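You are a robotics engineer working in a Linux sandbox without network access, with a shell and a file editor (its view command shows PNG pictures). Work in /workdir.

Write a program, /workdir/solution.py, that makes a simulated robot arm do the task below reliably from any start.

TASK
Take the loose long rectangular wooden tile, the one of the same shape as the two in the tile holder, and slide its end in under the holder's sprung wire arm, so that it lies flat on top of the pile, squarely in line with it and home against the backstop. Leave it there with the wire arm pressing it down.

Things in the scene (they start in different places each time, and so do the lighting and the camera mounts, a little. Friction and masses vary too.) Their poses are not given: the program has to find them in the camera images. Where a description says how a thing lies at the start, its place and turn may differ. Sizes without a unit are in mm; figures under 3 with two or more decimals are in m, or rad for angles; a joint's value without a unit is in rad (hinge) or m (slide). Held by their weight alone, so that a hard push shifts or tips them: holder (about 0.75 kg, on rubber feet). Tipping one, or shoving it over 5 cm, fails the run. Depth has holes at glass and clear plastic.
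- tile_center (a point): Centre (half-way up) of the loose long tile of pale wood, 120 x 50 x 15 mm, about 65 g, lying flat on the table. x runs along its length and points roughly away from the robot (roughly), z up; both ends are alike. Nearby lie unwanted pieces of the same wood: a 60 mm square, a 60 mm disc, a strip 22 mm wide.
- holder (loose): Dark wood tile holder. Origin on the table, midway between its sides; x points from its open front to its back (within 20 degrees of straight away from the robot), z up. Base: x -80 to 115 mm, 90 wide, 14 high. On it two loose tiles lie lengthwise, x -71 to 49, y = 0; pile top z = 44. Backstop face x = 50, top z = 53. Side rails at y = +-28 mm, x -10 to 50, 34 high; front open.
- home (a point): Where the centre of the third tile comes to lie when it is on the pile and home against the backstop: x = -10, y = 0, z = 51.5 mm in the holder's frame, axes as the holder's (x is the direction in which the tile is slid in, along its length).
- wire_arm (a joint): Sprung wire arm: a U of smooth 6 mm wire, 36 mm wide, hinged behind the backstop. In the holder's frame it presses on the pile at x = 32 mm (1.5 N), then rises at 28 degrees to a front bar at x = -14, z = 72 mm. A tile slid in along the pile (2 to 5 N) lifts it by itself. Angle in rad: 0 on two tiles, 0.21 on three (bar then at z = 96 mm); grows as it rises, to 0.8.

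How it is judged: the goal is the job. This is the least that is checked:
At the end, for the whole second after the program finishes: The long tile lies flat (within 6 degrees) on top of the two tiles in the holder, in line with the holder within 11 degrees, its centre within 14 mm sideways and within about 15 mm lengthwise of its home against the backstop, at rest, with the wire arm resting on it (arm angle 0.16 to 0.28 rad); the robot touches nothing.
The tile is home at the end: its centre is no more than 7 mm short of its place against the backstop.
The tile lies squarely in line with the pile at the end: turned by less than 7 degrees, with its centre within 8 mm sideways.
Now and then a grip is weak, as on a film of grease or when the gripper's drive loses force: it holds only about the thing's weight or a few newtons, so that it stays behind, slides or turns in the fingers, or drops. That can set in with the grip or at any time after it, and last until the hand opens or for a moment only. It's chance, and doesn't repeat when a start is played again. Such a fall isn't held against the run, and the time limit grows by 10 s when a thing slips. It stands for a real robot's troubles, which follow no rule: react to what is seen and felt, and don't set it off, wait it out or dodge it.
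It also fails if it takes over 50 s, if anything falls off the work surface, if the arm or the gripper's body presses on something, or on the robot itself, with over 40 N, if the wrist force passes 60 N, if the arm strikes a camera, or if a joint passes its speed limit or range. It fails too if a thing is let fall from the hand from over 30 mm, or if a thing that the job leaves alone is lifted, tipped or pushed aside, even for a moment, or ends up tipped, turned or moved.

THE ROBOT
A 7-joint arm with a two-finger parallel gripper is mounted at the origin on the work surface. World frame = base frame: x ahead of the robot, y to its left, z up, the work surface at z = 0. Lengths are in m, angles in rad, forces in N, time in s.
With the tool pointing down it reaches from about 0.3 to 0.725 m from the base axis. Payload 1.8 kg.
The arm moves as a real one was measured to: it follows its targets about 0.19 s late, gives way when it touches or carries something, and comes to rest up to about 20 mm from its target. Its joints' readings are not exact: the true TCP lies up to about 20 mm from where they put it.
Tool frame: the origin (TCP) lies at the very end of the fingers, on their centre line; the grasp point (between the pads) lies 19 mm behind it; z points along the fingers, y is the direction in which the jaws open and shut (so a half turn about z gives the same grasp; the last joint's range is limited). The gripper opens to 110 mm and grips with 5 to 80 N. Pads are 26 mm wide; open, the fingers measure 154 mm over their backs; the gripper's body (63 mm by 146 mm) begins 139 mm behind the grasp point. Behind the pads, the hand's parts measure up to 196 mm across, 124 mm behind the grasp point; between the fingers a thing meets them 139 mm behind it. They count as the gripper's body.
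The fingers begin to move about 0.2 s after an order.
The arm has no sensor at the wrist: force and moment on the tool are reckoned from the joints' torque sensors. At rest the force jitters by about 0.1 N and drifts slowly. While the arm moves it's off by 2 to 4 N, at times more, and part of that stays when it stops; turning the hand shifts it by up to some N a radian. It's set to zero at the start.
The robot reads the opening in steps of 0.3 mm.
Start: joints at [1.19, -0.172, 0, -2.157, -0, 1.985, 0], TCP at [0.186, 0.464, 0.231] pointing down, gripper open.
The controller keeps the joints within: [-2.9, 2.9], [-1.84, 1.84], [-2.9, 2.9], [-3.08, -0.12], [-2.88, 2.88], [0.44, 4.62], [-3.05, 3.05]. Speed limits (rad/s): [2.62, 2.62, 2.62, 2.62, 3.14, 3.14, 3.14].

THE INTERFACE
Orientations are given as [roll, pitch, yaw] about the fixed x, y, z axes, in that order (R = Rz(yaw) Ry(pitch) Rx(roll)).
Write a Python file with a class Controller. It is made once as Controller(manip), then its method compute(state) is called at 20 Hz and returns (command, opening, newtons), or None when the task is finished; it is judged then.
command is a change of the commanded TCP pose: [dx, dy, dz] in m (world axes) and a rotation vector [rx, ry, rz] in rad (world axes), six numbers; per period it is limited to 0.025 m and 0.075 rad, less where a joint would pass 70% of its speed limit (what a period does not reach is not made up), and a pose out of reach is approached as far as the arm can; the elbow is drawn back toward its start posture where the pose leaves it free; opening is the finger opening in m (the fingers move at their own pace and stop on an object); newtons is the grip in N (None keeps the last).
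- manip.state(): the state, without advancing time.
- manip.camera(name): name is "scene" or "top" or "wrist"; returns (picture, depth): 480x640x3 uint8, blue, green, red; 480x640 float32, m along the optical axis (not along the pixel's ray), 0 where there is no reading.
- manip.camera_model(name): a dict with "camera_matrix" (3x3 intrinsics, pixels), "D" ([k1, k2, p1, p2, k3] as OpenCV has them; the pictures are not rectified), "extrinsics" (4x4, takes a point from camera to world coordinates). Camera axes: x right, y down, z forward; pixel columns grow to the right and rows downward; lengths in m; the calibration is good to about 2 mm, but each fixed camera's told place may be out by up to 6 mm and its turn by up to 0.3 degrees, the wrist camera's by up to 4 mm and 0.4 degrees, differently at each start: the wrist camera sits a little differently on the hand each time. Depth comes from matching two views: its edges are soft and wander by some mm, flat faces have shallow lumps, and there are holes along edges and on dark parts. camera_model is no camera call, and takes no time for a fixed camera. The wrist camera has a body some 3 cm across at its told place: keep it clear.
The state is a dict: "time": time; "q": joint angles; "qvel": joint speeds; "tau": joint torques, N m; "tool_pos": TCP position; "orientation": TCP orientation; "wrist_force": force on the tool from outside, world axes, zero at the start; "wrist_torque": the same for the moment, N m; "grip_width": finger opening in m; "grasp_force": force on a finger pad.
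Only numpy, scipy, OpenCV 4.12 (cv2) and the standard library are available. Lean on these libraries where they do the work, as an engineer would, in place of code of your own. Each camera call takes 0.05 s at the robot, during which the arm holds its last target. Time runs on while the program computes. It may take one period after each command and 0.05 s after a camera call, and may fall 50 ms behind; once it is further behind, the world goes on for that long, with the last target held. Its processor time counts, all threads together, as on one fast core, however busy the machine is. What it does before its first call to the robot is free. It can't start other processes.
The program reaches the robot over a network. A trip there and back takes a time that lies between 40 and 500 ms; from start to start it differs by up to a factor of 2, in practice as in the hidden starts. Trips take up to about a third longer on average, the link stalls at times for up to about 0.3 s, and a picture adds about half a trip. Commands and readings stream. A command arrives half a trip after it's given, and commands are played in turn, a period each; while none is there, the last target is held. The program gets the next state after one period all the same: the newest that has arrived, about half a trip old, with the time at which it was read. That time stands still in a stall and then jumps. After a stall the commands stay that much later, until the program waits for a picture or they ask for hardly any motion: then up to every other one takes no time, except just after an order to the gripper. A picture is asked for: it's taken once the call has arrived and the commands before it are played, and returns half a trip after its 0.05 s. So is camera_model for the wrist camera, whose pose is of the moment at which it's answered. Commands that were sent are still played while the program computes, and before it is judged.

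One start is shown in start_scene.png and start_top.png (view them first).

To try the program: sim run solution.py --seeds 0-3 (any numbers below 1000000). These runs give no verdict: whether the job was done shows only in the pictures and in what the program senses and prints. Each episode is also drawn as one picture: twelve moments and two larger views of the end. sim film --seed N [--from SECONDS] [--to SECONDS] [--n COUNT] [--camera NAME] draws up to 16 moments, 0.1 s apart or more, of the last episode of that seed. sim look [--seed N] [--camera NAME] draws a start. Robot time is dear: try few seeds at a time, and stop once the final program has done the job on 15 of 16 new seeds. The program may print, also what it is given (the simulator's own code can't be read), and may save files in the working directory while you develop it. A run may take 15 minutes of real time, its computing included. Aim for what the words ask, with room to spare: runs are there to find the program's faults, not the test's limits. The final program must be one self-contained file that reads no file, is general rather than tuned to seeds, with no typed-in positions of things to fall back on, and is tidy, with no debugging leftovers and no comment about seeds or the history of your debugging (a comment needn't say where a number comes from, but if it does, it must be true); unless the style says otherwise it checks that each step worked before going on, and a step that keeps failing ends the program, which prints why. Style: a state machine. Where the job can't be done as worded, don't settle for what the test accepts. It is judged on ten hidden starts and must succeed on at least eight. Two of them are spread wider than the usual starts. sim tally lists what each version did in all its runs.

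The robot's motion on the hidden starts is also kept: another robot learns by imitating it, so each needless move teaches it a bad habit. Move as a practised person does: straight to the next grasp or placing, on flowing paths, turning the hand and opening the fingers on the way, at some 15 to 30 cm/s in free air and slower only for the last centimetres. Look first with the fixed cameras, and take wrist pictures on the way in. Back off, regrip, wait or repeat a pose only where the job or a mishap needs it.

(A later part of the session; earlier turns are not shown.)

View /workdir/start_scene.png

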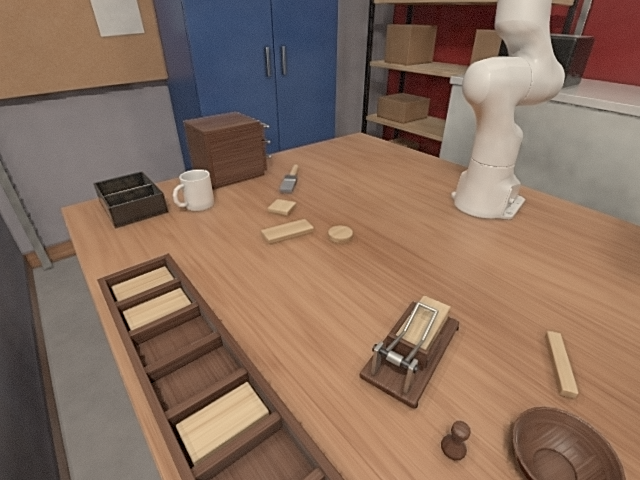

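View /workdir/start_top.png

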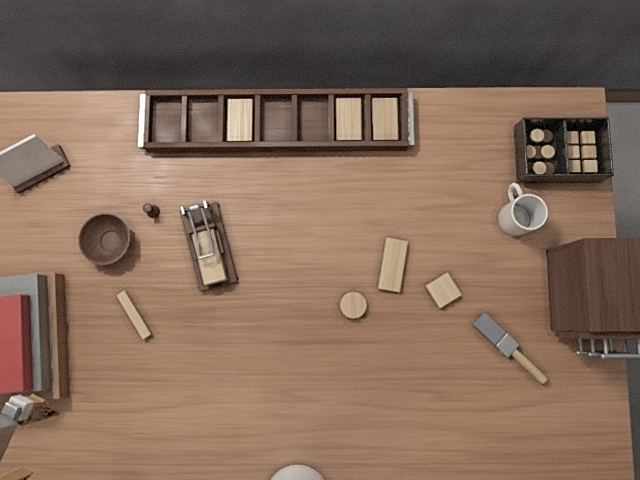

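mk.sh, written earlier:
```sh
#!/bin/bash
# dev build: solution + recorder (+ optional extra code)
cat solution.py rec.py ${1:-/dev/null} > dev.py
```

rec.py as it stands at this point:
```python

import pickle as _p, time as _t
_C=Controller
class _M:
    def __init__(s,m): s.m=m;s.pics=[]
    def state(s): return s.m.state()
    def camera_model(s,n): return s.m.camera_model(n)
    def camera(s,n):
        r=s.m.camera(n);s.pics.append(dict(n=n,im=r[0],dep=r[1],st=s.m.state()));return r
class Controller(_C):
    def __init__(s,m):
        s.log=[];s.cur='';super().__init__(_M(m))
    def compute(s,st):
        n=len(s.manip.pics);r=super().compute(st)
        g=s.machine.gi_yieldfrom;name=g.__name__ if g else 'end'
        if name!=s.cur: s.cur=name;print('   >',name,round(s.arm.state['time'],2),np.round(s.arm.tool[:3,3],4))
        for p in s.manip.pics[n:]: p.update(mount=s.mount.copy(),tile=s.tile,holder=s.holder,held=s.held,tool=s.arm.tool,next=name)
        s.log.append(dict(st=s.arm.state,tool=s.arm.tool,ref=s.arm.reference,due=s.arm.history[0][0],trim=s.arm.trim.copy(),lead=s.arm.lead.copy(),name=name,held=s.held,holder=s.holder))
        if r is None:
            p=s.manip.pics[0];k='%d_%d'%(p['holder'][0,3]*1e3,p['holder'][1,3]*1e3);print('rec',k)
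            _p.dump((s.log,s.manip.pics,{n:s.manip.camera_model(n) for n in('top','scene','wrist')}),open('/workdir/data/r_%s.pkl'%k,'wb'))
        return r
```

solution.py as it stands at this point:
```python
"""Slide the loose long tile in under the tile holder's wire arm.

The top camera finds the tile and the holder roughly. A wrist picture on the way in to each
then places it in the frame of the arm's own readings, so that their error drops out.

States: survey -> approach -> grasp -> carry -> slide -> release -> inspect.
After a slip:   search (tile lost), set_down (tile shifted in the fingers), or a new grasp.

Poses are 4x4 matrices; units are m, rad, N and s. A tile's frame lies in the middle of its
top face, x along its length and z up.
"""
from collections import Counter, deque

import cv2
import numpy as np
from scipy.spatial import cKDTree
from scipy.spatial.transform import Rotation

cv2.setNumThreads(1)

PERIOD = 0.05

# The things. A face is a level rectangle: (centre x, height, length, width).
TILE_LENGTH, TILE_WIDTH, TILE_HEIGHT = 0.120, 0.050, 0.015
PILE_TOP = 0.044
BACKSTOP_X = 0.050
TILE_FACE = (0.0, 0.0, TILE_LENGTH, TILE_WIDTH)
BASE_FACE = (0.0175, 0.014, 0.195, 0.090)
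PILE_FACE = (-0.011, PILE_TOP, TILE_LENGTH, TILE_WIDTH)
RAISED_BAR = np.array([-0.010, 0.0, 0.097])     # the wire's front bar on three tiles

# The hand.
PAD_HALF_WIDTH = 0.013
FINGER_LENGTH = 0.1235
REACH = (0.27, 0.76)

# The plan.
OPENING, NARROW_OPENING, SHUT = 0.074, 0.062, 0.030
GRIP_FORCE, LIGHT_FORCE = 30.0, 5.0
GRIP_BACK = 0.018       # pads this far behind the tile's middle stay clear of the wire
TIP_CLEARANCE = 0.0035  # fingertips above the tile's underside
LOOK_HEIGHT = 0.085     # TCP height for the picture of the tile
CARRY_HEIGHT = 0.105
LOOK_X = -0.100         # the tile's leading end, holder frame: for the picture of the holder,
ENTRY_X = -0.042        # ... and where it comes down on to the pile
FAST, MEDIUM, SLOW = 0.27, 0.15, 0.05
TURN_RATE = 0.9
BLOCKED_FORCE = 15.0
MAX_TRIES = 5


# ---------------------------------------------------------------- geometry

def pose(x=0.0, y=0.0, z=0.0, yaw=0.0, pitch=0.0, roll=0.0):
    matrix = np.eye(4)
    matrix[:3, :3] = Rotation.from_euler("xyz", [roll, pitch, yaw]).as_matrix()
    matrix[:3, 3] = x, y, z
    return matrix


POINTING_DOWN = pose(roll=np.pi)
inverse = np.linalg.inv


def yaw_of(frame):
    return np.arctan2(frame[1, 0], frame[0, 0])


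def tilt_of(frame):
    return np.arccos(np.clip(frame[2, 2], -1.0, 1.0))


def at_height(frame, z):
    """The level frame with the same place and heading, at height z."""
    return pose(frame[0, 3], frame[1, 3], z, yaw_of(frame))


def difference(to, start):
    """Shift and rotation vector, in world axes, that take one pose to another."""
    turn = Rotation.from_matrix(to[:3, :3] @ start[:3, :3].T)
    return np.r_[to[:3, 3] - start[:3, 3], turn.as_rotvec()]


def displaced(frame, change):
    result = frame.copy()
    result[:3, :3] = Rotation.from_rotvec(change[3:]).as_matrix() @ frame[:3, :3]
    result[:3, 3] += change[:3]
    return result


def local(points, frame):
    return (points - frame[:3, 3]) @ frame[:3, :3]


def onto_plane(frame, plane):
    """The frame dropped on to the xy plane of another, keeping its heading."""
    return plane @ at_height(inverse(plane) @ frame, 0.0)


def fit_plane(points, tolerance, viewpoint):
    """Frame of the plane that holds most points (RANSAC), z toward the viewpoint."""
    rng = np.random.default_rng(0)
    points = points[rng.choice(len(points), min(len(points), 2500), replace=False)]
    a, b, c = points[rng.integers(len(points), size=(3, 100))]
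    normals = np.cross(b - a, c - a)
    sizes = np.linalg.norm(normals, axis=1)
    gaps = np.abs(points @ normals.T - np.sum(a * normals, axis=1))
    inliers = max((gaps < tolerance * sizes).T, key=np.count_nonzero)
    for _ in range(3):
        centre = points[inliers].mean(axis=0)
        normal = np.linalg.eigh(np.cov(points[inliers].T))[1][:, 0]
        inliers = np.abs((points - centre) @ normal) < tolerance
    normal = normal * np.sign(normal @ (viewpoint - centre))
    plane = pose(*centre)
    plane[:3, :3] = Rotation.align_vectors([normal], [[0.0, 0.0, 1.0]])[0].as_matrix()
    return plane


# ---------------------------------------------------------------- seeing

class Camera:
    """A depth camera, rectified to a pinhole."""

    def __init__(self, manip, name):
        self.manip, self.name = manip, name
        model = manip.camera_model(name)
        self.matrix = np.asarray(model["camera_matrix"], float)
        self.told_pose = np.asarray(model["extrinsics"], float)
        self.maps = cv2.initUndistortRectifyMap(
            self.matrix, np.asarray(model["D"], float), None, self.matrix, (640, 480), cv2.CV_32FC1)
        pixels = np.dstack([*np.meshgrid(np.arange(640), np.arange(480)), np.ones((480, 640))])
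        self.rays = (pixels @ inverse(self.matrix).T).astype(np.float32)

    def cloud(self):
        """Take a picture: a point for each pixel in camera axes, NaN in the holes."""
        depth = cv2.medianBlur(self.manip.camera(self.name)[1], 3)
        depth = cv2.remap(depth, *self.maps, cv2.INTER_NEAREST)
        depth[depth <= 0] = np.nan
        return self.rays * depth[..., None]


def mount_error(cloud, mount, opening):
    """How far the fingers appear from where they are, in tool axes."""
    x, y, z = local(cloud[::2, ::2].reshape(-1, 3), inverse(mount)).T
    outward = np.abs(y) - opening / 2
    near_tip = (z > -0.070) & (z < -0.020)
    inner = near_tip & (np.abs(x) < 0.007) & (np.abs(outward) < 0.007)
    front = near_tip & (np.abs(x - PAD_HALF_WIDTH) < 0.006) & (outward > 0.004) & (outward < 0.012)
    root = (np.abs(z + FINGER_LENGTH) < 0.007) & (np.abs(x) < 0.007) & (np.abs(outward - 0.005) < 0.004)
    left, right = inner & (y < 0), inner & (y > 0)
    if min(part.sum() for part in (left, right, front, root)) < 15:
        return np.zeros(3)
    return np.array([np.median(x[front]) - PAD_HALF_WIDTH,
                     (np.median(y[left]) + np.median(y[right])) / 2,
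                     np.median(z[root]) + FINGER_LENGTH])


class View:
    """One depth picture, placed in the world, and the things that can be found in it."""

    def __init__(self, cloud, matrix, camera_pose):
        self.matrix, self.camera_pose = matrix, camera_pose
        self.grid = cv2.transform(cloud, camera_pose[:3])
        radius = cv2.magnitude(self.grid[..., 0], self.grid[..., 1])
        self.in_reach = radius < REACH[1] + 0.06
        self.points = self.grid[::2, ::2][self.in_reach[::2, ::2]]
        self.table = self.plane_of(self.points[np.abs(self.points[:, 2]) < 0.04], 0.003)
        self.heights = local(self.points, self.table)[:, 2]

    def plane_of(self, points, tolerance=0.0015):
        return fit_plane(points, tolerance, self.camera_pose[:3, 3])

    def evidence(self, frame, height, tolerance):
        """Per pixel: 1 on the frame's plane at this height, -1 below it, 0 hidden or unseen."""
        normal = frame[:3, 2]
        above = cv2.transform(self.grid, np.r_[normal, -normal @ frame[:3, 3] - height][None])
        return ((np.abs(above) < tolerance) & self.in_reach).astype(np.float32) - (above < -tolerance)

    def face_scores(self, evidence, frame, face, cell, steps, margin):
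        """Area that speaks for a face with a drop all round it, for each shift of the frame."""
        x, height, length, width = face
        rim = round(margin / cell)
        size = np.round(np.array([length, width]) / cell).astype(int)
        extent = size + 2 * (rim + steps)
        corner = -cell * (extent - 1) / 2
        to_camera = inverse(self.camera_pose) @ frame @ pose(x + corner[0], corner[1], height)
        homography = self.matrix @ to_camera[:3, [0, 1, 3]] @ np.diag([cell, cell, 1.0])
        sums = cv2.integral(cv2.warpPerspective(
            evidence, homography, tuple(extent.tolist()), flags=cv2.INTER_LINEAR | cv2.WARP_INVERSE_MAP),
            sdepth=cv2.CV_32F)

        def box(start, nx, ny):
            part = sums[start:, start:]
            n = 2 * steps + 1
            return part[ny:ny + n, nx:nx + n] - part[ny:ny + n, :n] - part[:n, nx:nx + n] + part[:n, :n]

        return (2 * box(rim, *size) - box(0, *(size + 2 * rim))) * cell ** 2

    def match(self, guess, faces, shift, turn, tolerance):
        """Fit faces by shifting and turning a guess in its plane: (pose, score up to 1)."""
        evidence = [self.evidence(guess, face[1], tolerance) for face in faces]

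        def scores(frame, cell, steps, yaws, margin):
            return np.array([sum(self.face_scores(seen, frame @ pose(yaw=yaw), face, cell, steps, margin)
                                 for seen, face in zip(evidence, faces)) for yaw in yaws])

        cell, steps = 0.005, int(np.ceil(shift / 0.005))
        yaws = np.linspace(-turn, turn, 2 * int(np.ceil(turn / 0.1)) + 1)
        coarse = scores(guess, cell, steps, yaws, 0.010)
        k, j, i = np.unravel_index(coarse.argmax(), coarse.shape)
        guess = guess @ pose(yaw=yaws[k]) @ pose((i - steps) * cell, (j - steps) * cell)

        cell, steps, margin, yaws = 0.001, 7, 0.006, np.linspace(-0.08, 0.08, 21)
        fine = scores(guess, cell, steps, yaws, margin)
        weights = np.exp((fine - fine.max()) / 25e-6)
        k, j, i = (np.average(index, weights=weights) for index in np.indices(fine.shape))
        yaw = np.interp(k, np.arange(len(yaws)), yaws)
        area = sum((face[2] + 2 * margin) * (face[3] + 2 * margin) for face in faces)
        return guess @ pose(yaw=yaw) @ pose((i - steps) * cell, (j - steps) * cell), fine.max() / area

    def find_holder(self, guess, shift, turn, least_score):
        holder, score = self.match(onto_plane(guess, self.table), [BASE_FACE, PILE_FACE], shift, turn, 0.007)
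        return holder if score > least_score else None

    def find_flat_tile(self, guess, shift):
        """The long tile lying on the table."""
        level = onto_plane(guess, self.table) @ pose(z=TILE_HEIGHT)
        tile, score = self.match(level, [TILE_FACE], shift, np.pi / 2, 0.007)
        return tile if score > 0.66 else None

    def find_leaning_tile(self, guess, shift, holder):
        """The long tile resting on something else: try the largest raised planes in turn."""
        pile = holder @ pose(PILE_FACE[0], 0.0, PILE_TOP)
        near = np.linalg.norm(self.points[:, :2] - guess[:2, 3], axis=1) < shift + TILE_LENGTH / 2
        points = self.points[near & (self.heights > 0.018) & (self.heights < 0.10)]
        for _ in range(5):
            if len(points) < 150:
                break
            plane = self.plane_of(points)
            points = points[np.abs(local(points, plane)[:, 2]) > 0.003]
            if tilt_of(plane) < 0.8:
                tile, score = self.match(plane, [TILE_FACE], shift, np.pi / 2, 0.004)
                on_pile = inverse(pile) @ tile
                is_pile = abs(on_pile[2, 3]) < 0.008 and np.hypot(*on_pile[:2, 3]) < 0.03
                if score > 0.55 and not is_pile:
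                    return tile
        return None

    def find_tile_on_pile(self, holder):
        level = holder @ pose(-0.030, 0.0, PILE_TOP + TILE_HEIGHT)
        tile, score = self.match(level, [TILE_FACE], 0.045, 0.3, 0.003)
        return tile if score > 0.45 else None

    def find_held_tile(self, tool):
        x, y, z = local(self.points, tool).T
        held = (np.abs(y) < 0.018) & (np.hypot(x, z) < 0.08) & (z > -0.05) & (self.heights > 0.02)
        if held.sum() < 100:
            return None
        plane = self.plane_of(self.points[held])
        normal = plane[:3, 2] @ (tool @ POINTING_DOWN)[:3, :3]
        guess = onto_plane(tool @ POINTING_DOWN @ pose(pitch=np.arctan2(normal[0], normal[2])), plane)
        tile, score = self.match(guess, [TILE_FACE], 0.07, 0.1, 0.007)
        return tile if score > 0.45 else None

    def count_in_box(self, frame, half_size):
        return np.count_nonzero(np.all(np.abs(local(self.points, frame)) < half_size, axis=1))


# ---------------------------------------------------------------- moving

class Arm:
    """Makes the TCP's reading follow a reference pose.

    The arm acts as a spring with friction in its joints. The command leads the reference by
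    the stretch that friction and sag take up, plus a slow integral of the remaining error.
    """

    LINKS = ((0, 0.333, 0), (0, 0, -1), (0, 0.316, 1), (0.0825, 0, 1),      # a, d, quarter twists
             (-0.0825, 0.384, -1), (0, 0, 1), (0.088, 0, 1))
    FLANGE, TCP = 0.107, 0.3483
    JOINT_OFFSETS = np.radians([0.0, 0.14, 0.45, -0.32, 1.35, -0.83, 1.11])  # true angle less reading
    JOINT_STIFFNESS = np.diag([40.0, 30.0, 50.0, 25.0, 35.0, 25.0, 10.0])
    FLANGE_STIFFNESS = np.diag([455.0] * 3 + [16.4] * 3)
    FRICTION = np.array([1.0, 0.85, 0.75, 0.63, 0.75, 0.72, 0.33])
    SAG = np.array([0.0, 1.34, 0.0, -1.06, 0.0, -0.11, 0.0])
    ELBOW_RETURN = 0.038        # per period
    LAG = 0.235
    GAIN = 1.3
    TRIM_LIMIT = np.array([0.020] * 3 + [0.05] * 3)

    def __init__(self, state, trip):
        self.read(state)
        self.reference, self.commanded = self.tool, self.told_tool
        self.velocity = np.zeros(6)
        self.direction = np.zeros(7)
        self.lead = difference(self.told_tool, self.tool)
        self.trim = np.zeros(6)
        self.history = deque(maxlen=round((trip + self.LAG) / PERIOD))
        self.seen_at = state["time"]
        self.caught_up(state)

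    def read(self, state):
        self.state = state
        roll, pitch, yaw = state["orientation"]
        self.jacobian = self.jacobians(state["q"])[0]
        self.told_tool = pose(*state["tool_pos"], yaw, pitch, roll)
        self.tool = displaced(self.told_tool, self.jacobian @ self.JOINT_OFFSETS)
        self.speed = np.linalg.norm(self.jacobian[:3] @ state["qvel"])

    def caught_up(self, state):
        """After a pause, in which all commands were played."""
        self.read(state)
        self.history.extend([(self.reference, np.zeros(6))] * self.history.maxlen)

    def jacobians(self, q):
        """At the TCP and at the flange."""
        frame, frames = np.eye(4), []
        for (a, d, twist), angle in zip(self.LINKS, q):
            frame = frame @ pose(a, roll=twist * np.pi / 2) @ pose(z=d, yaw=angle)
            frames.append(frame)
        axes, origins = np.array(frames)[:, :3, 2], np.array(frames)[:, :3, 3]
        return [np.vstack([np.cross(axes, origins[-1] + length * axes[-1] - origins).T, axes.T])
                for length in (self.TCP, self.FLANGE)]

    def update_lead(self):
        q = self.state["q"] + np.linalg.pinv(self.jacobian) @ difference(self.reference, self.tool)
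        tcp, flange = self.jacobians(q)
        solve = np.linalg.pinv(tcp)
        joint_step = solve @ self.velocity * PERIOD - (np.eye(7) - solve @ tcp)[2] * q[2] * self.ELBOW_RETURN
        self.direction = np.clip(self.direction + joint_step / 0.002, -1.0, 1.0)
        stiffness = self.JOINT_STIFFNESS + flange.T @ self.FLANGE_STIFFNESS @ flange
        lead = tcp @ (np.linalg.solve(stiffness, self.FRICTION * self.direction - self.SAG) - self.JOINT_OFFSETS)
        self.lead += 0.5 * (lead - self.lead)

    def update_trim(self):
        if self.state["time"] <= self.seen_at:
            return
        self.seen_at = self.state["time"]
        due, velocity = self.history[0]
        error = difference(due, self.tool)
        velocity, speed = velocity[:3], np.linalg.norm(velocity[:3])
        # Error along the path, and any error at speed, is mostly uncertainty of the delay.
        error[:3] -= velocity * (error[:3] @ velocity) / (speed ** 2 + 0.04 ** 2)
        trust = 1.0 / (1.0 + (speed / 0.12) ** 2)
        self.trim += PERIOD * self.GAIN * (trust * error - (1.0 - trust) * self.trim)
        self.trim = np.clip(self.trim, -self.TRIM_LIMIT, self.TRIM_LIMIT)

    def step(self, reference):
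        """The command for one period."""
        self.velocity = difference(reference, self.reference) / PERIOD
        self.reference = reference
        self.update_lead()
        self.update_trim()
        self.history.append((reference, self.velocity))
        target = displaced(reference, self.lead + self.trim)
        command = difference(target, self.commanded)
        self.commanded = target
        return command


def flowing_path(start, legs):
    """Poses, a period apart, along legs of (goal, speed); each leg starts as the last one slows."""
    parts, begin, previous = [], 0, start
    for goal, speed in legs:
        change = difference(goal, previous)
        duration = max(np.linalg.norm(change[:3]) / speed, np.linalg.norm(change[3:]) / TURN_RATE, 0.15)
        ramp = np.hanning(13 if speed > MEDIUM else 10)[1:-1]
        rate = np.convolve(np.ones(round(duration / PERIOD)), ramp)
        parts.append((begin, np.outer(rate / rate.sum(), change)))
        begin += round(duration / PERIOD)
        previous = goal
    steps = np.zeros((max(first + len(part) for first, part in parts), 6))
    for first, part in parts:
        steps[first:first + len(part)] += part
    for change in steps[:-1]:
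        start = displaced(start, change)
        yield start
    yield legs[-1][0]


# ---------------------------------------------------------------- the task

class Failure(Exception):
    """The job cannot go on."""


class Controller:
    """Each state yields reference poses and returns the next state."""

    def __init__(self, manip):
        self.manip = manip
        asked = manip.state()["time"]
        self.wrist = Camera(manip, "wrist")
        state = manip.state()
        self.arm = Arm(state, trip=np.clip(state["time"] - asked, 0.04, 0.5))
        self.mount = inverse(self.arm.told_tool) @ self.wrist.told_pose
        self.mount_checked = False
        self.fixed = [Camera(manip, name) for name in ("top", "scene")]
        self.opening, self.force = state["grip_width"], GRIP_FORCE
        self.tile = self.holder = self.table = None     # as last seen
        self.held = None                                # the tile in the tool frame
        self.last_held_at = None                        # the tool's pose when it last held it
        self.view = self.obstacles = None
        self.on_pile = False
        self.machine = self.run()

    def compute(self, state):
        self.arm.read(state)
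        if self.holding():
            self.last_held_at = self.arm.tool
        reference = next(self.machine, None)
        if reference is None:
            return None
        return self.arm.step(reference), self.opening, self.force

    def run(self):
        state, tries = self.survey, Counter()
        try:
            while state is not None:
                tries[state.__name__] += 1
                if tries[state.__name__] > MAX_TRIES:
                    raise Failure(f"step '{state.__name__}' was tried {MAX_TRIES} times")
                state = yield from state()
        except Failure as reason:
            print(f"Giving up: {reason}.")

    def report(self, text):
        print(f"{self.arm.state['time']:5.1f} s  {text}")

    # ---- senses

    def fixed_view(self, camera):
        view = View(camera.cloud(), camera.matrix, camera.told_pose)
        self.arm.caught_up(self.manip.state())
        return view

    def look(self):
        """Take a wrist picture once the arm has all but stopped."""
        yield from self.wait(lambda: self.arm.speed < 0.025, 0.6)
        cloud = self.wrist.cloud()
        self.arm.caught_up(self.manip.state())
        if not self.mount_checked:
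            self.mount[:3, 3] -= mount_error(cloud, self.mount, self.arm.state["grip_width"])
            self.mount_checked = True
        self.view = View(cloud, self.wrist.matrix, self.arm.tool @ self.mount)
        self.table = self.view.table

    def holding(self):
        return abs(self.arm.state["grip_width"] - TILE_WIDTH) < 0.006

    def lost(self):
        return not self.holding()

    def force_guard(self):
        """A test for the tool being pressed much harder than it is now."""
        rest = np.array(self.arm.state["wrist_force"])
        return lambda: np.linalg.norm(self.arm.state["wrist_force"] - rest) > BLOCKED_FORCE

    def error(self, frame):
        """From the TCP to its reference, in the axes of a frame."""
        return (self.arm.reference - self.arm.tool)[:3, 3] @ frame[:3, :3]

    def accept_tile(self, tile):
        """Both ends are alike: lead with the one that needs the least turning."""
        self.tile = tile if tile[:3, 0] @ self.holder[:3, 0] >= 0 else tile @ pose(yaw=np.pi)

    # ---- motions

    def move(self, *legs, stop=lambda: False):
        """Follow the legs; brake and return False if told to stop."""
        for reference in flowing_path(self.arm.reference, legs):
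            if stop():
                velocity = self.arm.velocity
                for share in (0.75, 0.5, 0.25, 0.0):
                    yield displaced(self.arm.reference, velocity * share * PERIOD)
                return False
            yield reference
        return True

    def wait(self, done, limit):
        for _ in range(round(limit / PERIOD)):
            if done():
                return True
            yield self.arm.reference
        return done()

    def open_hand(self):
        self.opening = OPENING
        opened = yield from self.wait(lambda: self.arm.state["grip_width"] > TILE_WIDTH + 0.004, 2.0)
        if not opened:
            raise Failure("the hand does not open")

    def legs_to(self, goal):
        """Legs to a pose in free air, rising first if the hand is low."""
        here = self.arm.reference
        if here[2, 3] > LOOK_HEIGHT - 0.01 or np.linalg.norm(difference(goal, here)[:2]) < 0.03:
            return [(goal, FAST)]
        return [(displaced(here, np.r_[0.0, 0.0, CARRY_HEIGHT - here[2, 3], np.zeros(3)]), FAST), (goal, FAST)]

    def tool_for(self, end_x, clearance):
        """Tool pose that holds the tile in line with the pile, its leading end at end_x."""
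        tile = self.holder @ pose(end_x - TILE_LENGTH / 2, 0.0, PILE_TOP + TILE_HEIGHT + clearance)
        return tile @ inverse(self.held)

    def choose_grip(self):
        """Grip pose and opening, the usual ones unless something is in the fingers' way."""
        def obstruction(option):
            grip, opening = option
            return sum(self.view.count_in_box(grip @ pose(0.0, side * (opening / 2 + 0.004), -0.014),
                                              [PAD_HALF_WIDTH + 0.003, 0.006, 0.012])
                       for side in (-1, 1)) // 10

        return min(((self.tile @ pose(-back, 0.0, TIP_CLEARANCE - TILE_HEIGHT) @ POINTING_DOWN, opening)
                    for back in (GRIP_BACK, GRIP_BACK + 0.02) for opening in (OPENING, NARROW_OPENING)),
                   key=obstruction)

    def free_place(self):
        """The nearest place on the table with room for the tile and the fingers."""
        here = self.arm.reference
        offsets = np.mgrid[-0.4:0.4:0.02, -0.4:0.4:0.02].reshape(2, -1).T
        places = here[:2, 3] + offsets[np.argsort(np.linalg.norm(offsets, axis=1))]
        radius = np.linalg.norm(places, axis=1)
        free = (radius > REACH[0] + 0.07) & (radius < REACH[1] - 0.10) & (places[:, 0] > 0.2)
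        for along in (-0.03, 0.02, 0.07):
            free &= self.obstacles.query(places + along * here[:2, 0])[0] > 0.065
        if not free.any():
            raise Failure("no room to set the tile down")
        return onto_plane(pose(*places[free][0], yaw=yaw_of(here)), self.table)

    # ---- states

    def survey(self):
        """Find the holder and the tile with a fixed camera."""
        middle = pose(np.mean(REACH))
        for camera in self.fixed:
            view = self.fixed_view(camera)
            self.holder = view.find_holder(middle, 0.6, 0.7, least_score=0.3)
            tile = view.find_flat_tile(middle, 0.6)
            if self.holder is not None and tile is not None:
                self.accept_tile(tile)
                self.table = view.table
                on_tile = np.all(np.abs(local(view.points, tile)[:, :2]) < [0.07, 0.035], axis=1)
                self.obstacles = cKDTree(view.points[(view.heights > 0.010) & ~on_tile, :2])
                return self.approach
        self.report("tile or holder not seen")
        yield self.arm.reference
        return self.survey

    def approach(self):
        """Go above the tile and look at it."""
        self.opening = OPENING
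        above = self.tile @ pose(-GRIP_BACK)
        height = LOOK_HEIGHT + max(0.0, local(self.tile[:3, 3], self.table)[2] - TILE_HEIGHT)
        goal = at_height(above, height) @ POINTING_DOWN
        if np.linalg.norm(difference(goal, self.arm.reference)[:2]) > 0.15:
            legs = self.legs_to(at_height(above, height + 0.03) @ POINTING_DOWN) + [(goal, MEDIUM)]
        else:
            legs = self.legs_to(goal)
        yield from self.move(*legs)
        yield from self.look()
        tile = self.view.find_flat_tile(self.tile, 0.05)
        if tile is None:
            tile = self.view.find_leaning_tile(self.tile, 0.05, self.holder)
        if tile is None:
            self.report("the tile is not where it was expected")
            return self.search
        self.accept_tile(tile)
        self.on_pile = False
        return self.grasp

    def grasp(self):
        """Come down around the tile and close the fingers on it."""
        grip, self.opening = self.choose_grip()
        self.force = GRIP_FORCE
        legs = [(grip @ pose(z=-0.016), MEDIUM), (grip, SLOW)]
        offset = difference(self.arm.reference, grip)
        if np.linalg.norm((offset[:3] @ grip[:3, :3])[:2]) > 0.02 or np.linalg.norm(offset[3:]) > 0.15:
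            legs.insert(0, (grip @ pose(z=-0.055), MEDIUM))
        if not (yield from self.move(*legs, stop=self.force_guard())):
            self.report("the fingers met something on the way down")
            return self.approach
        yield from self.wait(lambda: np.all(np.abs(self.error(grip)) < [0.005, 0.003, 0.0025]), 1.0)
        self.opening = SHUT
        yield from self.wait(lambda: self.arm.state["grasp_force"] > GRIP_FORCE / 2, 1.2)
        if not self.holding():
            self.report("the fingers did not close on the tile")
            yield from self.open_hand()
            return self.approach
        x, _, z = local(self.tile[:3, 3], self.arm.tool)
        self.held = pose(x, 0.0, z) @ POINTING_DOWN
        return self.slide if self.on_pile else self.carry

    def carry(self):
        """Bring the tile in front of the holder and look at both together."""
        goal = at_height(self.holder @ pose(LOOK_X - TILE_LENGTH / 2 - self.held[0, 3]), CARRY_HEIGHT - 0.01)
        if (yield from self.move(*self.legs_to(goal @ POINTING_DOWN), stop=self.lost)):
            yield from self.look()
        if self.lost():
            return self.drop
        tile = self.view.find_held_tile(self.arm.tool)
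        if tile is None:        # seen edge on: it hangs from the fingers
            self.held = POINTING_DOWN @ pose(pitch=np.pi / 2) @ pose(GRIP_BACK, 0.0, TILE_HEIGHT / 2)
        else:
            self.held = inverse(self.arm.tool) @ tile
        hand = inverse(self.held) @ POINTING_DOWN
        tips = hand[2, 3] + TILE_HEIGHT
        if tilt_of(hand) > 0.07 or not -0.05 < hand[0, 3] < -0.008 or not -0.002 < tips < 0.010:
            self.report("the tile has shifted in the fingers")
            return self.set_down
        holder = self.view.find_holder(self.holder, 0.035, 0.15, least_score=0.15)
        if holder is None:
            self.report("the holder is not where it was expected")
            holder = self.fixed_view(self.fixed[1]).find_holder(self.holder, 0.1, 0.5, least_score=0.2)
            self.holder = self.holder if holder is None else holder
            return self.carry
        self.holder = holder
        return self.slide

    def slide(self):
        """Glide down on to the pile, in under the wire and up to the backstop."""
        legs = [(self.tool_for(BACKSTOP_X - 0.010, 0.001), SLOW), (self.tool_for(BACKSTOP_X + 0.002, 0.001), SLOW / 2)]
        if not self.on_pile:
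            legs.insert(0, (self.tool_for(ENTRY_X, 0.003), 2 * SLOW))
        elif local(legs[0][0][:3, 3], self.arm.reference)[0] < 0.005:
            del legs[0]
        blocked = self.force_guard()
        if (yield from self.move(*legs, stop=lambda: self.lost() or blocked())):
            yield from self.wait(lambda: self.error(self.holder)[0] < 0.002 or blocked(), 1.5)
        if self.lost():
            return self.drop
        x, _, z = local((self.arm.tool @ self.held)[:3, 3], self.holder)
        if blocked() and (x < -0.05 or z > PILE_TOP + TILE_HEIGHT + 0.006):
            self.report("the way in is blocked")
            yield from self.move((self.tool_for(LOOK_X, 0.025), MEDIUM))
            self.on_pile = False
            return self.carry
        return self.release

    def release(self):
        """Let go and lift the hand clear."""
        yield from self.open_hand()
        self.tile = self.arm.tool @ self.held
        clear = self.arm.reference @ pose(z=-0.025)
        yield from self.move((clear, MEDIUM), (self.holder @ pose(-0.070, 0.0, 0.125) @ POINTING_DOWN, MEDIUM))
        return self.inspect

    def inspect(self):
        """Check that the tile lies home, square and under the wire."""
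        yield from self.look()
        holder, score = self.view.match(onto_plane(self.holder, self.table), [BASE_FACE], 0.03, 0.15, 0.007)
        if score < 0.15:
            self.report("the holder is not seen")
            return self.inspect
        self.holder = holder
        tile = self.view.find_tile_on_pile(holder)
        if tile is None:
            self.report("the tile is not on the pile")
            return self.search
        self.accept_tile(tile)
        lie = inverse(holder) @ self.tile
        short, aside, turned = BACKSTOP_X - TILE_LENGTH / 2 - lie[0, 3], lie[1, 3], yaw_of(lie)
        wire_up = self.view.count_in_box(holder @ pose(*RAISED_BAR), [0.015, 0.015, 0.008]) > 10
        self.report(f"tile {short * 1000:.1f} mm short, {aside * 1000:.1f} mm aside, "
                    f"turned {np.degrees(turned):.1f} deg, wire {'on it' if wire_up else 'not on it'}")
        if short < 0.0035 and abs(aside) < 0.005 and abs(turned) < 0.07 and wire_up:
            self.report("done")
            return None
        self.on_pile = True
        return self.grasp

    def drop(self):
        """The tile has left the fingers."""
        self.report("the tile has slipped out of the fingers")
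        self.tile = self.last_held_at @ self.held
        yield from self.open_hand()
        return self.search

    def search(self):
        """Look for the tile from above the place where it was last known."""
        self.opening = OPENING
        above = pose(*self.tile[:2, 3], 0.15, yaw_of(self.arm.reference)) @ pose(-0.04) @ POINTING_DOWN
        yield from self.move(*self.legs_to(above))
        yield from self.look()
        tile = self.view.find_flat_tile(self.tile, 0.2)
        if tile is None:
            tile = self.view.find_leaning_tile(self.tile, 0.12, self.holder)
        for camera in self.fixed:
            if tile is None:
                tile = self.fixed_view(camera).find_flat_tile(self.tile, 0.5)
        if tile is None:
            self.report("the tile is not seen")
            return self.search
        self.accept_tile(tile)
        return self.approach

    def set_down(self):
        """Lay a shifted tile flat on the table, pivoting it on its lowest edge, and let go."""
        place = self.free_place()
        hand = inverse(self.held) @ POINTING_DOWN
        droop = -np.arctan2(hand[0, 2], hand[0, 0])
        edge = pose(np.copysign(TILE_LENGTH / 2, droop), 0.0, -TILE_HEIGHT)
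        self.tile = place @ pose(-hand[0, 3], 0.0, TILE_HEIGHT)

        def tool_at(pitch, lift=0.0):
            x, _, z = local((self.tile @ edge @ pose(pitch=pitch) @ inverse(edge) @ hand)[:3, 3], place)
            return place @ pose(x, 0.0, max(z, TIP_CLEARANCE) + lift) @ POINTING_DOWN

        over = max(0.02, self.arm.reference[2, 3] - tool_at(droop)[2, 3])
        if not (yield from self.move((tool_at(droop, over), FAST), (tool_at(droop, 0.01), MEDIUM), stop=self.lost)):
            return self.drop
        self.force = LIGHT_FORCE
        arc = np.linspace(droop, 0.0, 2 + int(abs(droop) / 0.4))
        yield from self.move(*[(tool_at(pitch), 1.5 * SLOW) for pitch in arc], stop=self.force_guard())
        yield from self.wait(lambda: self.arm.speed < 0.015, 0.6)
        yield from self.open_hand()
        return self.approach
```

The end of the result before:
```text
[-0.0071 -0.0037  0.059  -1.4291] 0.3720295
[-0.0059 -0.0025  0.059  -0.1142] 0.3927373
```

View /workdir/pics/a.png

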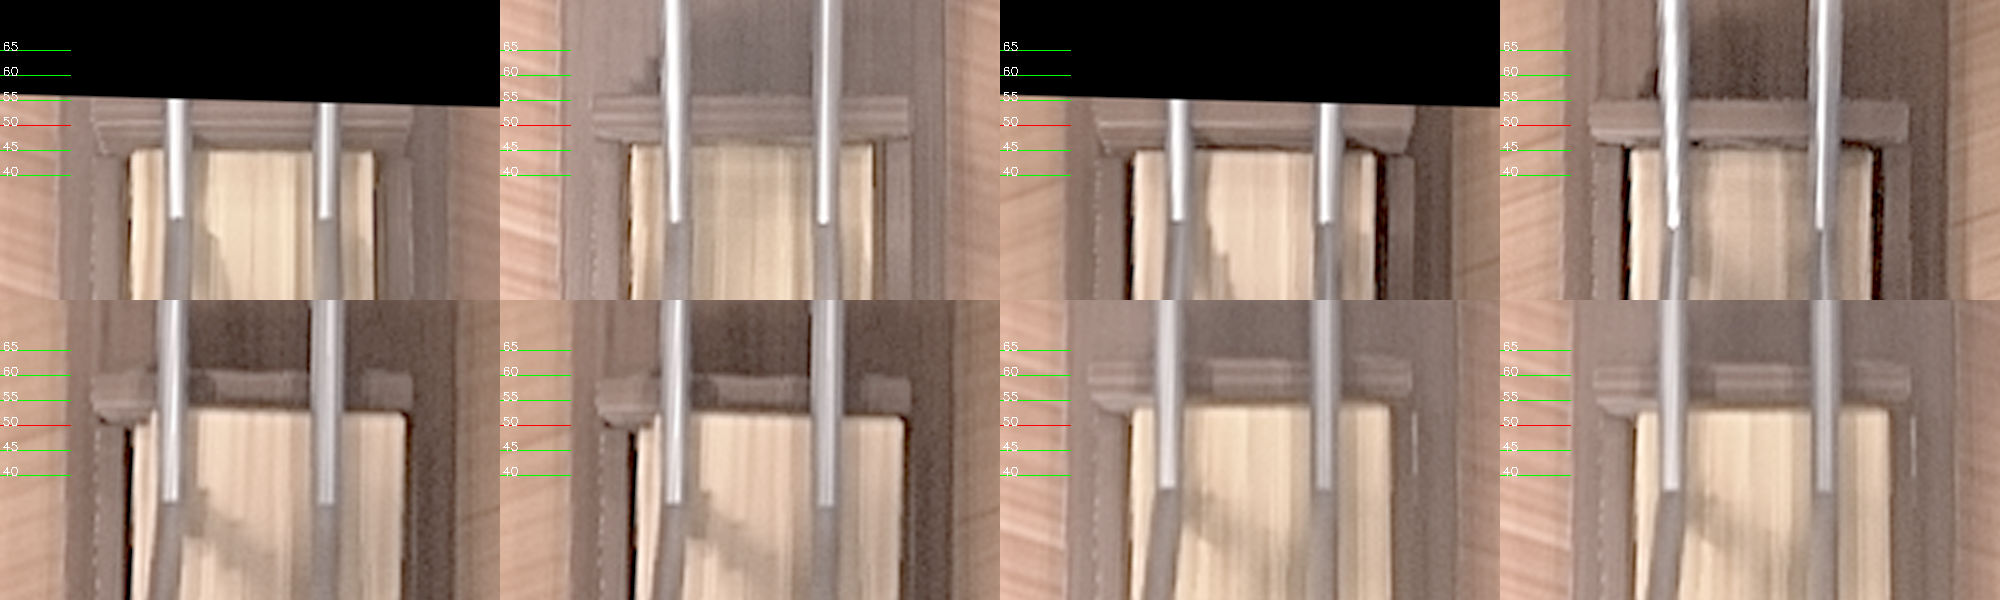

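```bash
cd /workdir; python3 - <<'E'
s=open('solution.py').read()
def rep(a,b):
    global s
    assert s.count(a)==1,(a,s.count(a));s=s.replace(a,b)
def between(a,b,new):
    global s
    i=s.index(a);j=s.index(b,i);s=s[:i]+new+s[j:]
rep("RAISED_BAR =","BACKSTOP_FACE = (0.054, 0.053, 0.008, 0.064)\nRAISED_BAR =")
between("    def face_scores","    def find_leaning_tile",'''    def face_sums(self, evidence, frame, face, cell, steps, margin):
        """Evidence summed over a face, and over a rim round it, for each shift of the frame."""
        x, height, length, width = face
        rim = round(margin / cell)
        size = np.round(np.array([length, width]) / cell).astype(int)
        extent = size + 2 * (rim + steps)
        corner = -cell * (extent - 1) / 2
        to_camera = inverse(self.camera_pose) @ frame @ pose(x + corner[0], corner[1], height)
        homography = self.matrix @ to_camera[:3, [0, 1, 3]] @ np.diag([cell, cell, 1.0])
        flat = cv2.warpPerspective(evidence, homography, tuple(extent.tolist()),
                                   flags=cv2.INTER_LINEAR | cv2.WARP_INVERSE_MAP)
        sums, n = cv2.integral(flat, sdepth=cv2.CV_32F) * cell ** 2, 2 * steps + 1

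        def box(start, nx, ny):
            part = sums[start:, start:]
            return part[ny:ny + n, nx:nx + n] - part[ny:ny + n, :n] - part[:n, nx:nx + n] + part[:n, :n]

        inside = box(rim, *size)
        return inside, box(0, *(size + 2 * rim)) - inside

    def match(self, guess, faces, shift, turn, tolerance):
        """Fit faces, each with a drop all round it, by shifting and turning a guess in its plane.

        Returns the pose, the share of the faces that is seen, and how well that part fits (up to 1).
        """
        evidence = [(self.evidence(guess, face[1], tolerance), face) for face in faces]

        def scores(frame, cell, steps, yaws, margin):
            return np.array([sum(np.subtract(*self.face_sums(image, frame @ pose(yaw=yaw), face, cell, steps, margin))
                                 for image, face in evidence) for yaw in yaws])

        cell, steps = 0.005, int(np.ceil(shift / 0.005))
        yaws = np.linspace(-turn, turn, 2 * int(np.ceil(turn / 0.1)) + 1)
        coarse = scores(guess, cell, steps, yaws, 0.010)
        k, j, i = np.unravel_index(coarse.argmax(), coarse.shape)
        guess = guess @ pose(yaw=yaws[k]) @ pose((i - steps) * cell, (j - steps) * cell)

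        cell, steps, margin, yaws = 0.001, 7, 0.006, np.linspace(-0.08, 0.08, 21)
        fine = scores(guess, cell, steps, yaws, margin)
        weights = np.exp((fine - fine.max()) / 25e-6)
        k, j, i = (np.average(index, weights=weights) for index in np.indices(fine.shape))
        found = guess @ pose(yaw=np.interp(k, range(len(yaws)), yaws)) @ pose((i - steps) * cell, (j - steps) * cell)

        seen = np.sum([self.face_sums(np.abs(image), found, face, cell, 0, margin) for image, face in evidence])
        area = sum((face[2] + 2 * margin) * (face[3] + 2 * margin) for face in faces)
        return found, seen / area, fine.max() / max(seen, 1e-6)

    def find_holder(self, guess, shift, turn):
        holder, seen, fit = self.match(onto_plane(guess, self.table), [BASE_FACE, PILE_FACE], shift, turn, 0.007)
        return holder if seen > 0.15 and fit > 0.5 else None

    def find_filled_holder(self, guess):
        """The holder when a third tile may hide the pile."""
        holder, seen, fit = self.match(onto_plane(guess, self.table), [BASE_FACE, BACKSTOP_FACE], 0.03, 0.15, 0.0035)
        return holder if seen > 0.15 and fit > 0.5 else None

    def find_flat_tile(self, guess, shift):
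        """The long tile lying on the table."""
        level = onto_plane(guess, self.table) @ pose(z=TILE_HEIGHT)
        tile, seen, fit = self.match(level, [TILE_FACE], shift, np.pi / 2, 0.007)
        return tile if seen > 0.7 and fit > 0.73 else None

''')
rep("tile, score = self.match(plane,","tile, seen, fit = self.match(plane,")
rep("if score > 0.55 and not is_pile","if seen > 0.6 and fit > 0.7 and not is_pile")
rep("""tile, score = self.match(level, [TILE_FACE], 0.045, 0.3, 0.003)
        return tile if score > 0.45 else None""","""tile, seen, fit = self.match(level, [TILE_FACE], 0.045, 0.3, 0.003)
        return tile if seen > 0.5 and fit > 0.7 else None""")
rep("""tile, score = self.match(guess, [TILE_FACE], 0.07, 0.1, 0.007)
        return tile if score > 0.45 else None""","""tile, seen, fit = self.match(guess, [TILE_FACE], 0.07, 0.1, 0.007)
        return tile if seen > 0.5 and fit > 0.6 else None""")
rep("0.6, 0.7, least_score=0.3)","0.6, 0.7)");rep("0.15, least_score=0.15)","0.15)");rep("0.5, least_score=0.2)","0.5)")
rep("""holder, score = self.view.match(onto_plane(self.holder, self.table), [BASE_FACE], 0.03, 0.15, 0.007)
        if score < 0.15:""","""holder = self.view.find_filled_holder(self.holder)
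        if holder is None:""")
# delay
rep("    LAG = 0.235\n","")
rep("def __init__(self, state, trip):","def __init__(self, state):")
rep("self.history = deque(maxlen=round((trip + self.LAG) / PERIOD))","self.history = deque(maxlen=24)     # references and their velocities, newest first\n        self.delay = 8.0                    # periods from a command to its reading")
rep("self.history.append((reference","self.history.appendleft((reference")
between("    def update_trim","        velocity, speed =",'''    def tracking_error(self):
        """From the TCP to where it should be by now."""
        return difference(self.history[round(self.delay)][0], self.tool)

    def update_delay(self):
        """At speed, the past reference nearest to the TCP tells the delay."""
        gaps = [np.linalg.norm((reference - self.tool)[:3, 3]) for reference, _ in self.history]
        if self.speed > 0.2:
            self.delay += 0.15 * (np.argmin(gaps) - self.delay)

    def update_trim(self):
        error, velocity = self.tracking_error(), self.history[round(self.delay)][1]
''')
rep("""        self.update_trim()
""","""        if self.state["time"] > self.seen_at:
            self.seen_at = self.state["time"]
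            self.update_delay()
            self.update_trim()
""")
between('        asked = manip','        self.mount = inverse','''        self.wrist = Camera(manip, "wrist")
        self.arm = Arm(manip.state())
''')
rep("LOOK_X = -0.100 ","LOOK_X = -0.090 ")
between("    def accept_tile","    # ---- motions",'''    def accept_tile(self, tile):
        """Both ends are alike: lead with the one that needs the least turning."""
        self.tile = tile if tile[:3, 0] @ self.holder[:3, 0] >= 0 else tile @ pose(yaw=np.pi)
        lie = inverse(self.holder) @ self.tile
        self.on_pile = (abs(lie[2, 3] - PILE_TOP - TILE_HEIGHT) < 0.005 and tilt_of(lie) < 0.1
                        and -0.08 < lie[0, 3] < 0.0 and abs(lie[1, 3]) < 0.025 and abs(yaw_of(lie)) < 0.4)

    def leading_end(self):
        """The lower edge of the held tile's leading end, in the holder's frame."""
        return (inverse(self.holder) @ self.arm.tool @ self.held @ [TILE_LENGTH / 2, 0.0, -TILE_HEIGHT, 1.0])[:3]

''')
rep("        self.on_pile = False\n        return self.grasp","        return self.grasp")
rep("        self.on_pile = True\n","")
rep("""        if (yield from self.move(*self.legs_to(goal @ POINTING_DOWN), stop=self.lost)):
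""","""        goal = goal @ POINTING_DOWN
        x, y, z = self.leading_end()
        at_wire = -0.03 < x < BACKSTOP_X and abs(y) < 0.04 and z > 0.03
        if (yield from self.move(*([(goal, MEDIUM)] if at_wire else self.legs_to(goal)), stop=self.lost)):
""")
between("        legs = [(self.tool_for(BACKSTOP_X - 0.010","            self.report(\"the way in",'''        legs = [(self.tool_for(BACKSTOP_X + PRESS_HOME, 0.002), SLOW)]
        if not self.on_pile:
            legs.insert(0, (self.tool_for(ENTRY_X, 0.003), 2 * SLOW))
        blocked = self.force_guard()
        if (yield from self.move(*legs, stop=lambda: self.lost() or blocked())):
            yield from self.wait(
                lambda: blocked() or (self.leading_end()[0] > BACKSTOP_X - 0.003 and self.arm.speed < 0.012), 2.0)
        if self.lost():
            return self.drop
        x, _, z = self.leading_end()
        if x < 0.0 or z > PILE_TOP + 0.008:
''')
rep("FAST, MEDIUM","PRESS_HOME = 0.004      # aimed this far past the backstop, the arm's give holds it there\nFAST, MEDIUM")
rep("""        self.tile = self.arm.tool @ self.held
        clear""","""        self.tile = self.arm.tool @ self.held
        self.arm.relax()
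        clear""")
rep("    def jacobians",'''    def relax(self):
        """Forget the correction built up against a contact that is over."""
        self.trim = np.zeros(6)

    def jacobians''')
rep("""        above = pose(*self.tile[:2, 3], 0.15, yaw_of(self.arm.reference)) @ pose(-0.04) @ POINTING_DOWN
""","""        wider = 0.06 * self.misses
        above = pose(*self.tile[:2, 3], 0.15 + wider, yaw_of(self.arm.reference)) @ pose(-0.05 - wider) @ POINTING_DOWN
        radius = np.linalg.norm(above[:2, 3])
        above[:2, 3] *= np.clip(radius, REACH[0] + 0.03, REACH[1] - 0.08) / radius
""")
rep("""            self.report("the tile is not seen")
""","""            self.report("the tile is not seen")
            self.misses += 1
""")
rep("        self.on_pile = False\n        self.machine","        self.on_pile = False\n        self.misses = 0                                 # searches that found nothing\n        self.machine")
open('solution.py','w').write(s)
s=open('rec.py').read()
rep("due=s.arm.history[0][0]","due=s.arm.history[round(s.arm.delay)+1][0],delay=s.arm.delay")
rep("_C=Controller","""_m=View.match
def _mm(s,*a):
    r=_m(s,*a);print('      match',len(a[1]),a[2],a[4],'seen %.2f fit %.2f'%r[1:]);return r
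View.match=_mm
_C=Controller""")
rep("np.round(s.arm.tool[:3,3],4))","np.round(s.arm.tool[:3,3],4),round(s.arm.delay,1))")
open('rec.py','w').write(s)
E
./mk.sh; sim run dev.py --seeds 2-7
```

```text
seed 2: stopped at 0.09 s: the program stopped with an error, or used up its computing time (0.09 s)
  peaks (forces smoothed over 0.04 s; joint_speed as a share of its limit): {'wrist_N': 0.04, 'joint_speed': 0.0}
  printed:
    Traceback (most recent call last):
      File "/workdir/dev.py", line 768, in __init__
        s.log=[];s.cur='';super().__init__(_M(m))
                          ~~~~~~~~~~~~~~~~^^^^^^^
      File "/workdir/dev.py", line 422, in __init__
        self.opening, self.force = state["grip_width"], GRIP_FORCE
                                   ^^^^^
    NameError: name 'state' is not defined
seed 3: stopped at 0.17 s: the program stopped with an error, or used up its computing time (0.17 s)
  peaks (forces smoothed over 0.04 s; joint_speed as a share of its limit): {'wrist_N': 0.04, 'joint_speed': 0.0}
  printed:
    Traceback (most recent call last):
      File "/workdir/dev.py", line 768, in __init__
        s.log=[];s.cur='';super().__init__(_M(m))
                          ~~~~~~~~~~~~~~~~^^^^^^^
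      File "/workdir/dev.py", line 422, in __init__
        self.opening, self.force = state["grip_width"], GRIP_FORCE
                                   ^^^^^
    NameError: name 'state' is not defined
seed 4: stopped at 0.12 s: the program stopped with an error, or used up its computing time (0.12 s)
  peaks (forces smoothed over 0.04 s; joint_speed as a share of its limit): {'wrist_N': 0.04, 'joint_speed': 0.0}
  printed:
    Traceback (most recent call last):
      File "/workdir/dev.py", line 768, in __init__
        s.log=[];s.cur='';super().__init__(_M(m))
                          ~~~~~~~~~~~~~~~~^^^^^^^
      File "/workdir/dev.py", line 422, in __init__
        self.opening, self.force = state["grip_width"], GRIP_FORCE
                                   ^^^^^
    NameError: name 'state' is not defined
seed 5: stopped at 0.11 s: the program stopped with an error, or used up its computing time (0.11 s)
  peaks (forces smoothed over 0.04 s; joint_speed as a share of its limit): {'wrist_N': 0.04, 'joint_speed': 0.0}
  printed:
    Traceback (most recent call last):
      File "/workdir/dev.py", line 768, in __init__
        s.log=[];s.cur='';super().__init__(_M(m))
                          ~~~~~~~~~~~~~~~~^^^^^^^
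      File "/workdir/dev.py", line 422, in __init__
        self.opening, self.force = state["grip_width"], GRIP_FORCE
                                   ^^^^^
    NameError: name 'state' is not defined
seed 6: stopped at 0.09 s: the program stopped with an error, or used up its computing time (0.09 s)
  peaks (forces smoothed over 0.04 s; joint_speed as a share of its limit): {'wrist_N': 0.04, 'joint_speed': 0.0}
  printed:
    Traceback (most recent call last):
      File "/workdir/dev.py", line 768, in __init__
        s.log=[];s.cur='';super().__init__(_M(m))
                          ~~~~~~~~~~~~~~~~^^^^^^^
      File "/workdir/dev.py", line 422, in __init__
        self.opening, self.force = state["grip_width"], GRIP_FORCE
                                   ^^^^^
    NameError: name 'state' is not defined
seed 7: stopped at 0.12 s: the program stopped with an error, or used up its computing time (0.12 s)
  peaks (forces smoothed over 0.04 s; joint_speed as a share of its limit): {'wrist_N': 0.04, 'joint_speed': 0.0}
  printed:
    Traceback (most recent call last):
      File "/workdir/dev.py", line 768, in __init__
        s.log=[];s.cur='';super().__init__(_M(m))
                          ~~~~~~~~~~~~~~~~^^^^^^^
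      File "/workdir/dev.py", line 422, in __init__
        self.opening, self.force = state["grip_width"], GRIP_FORCE
                                   ^^^^^
    NameError: name 'state' is not defined
6 run
```

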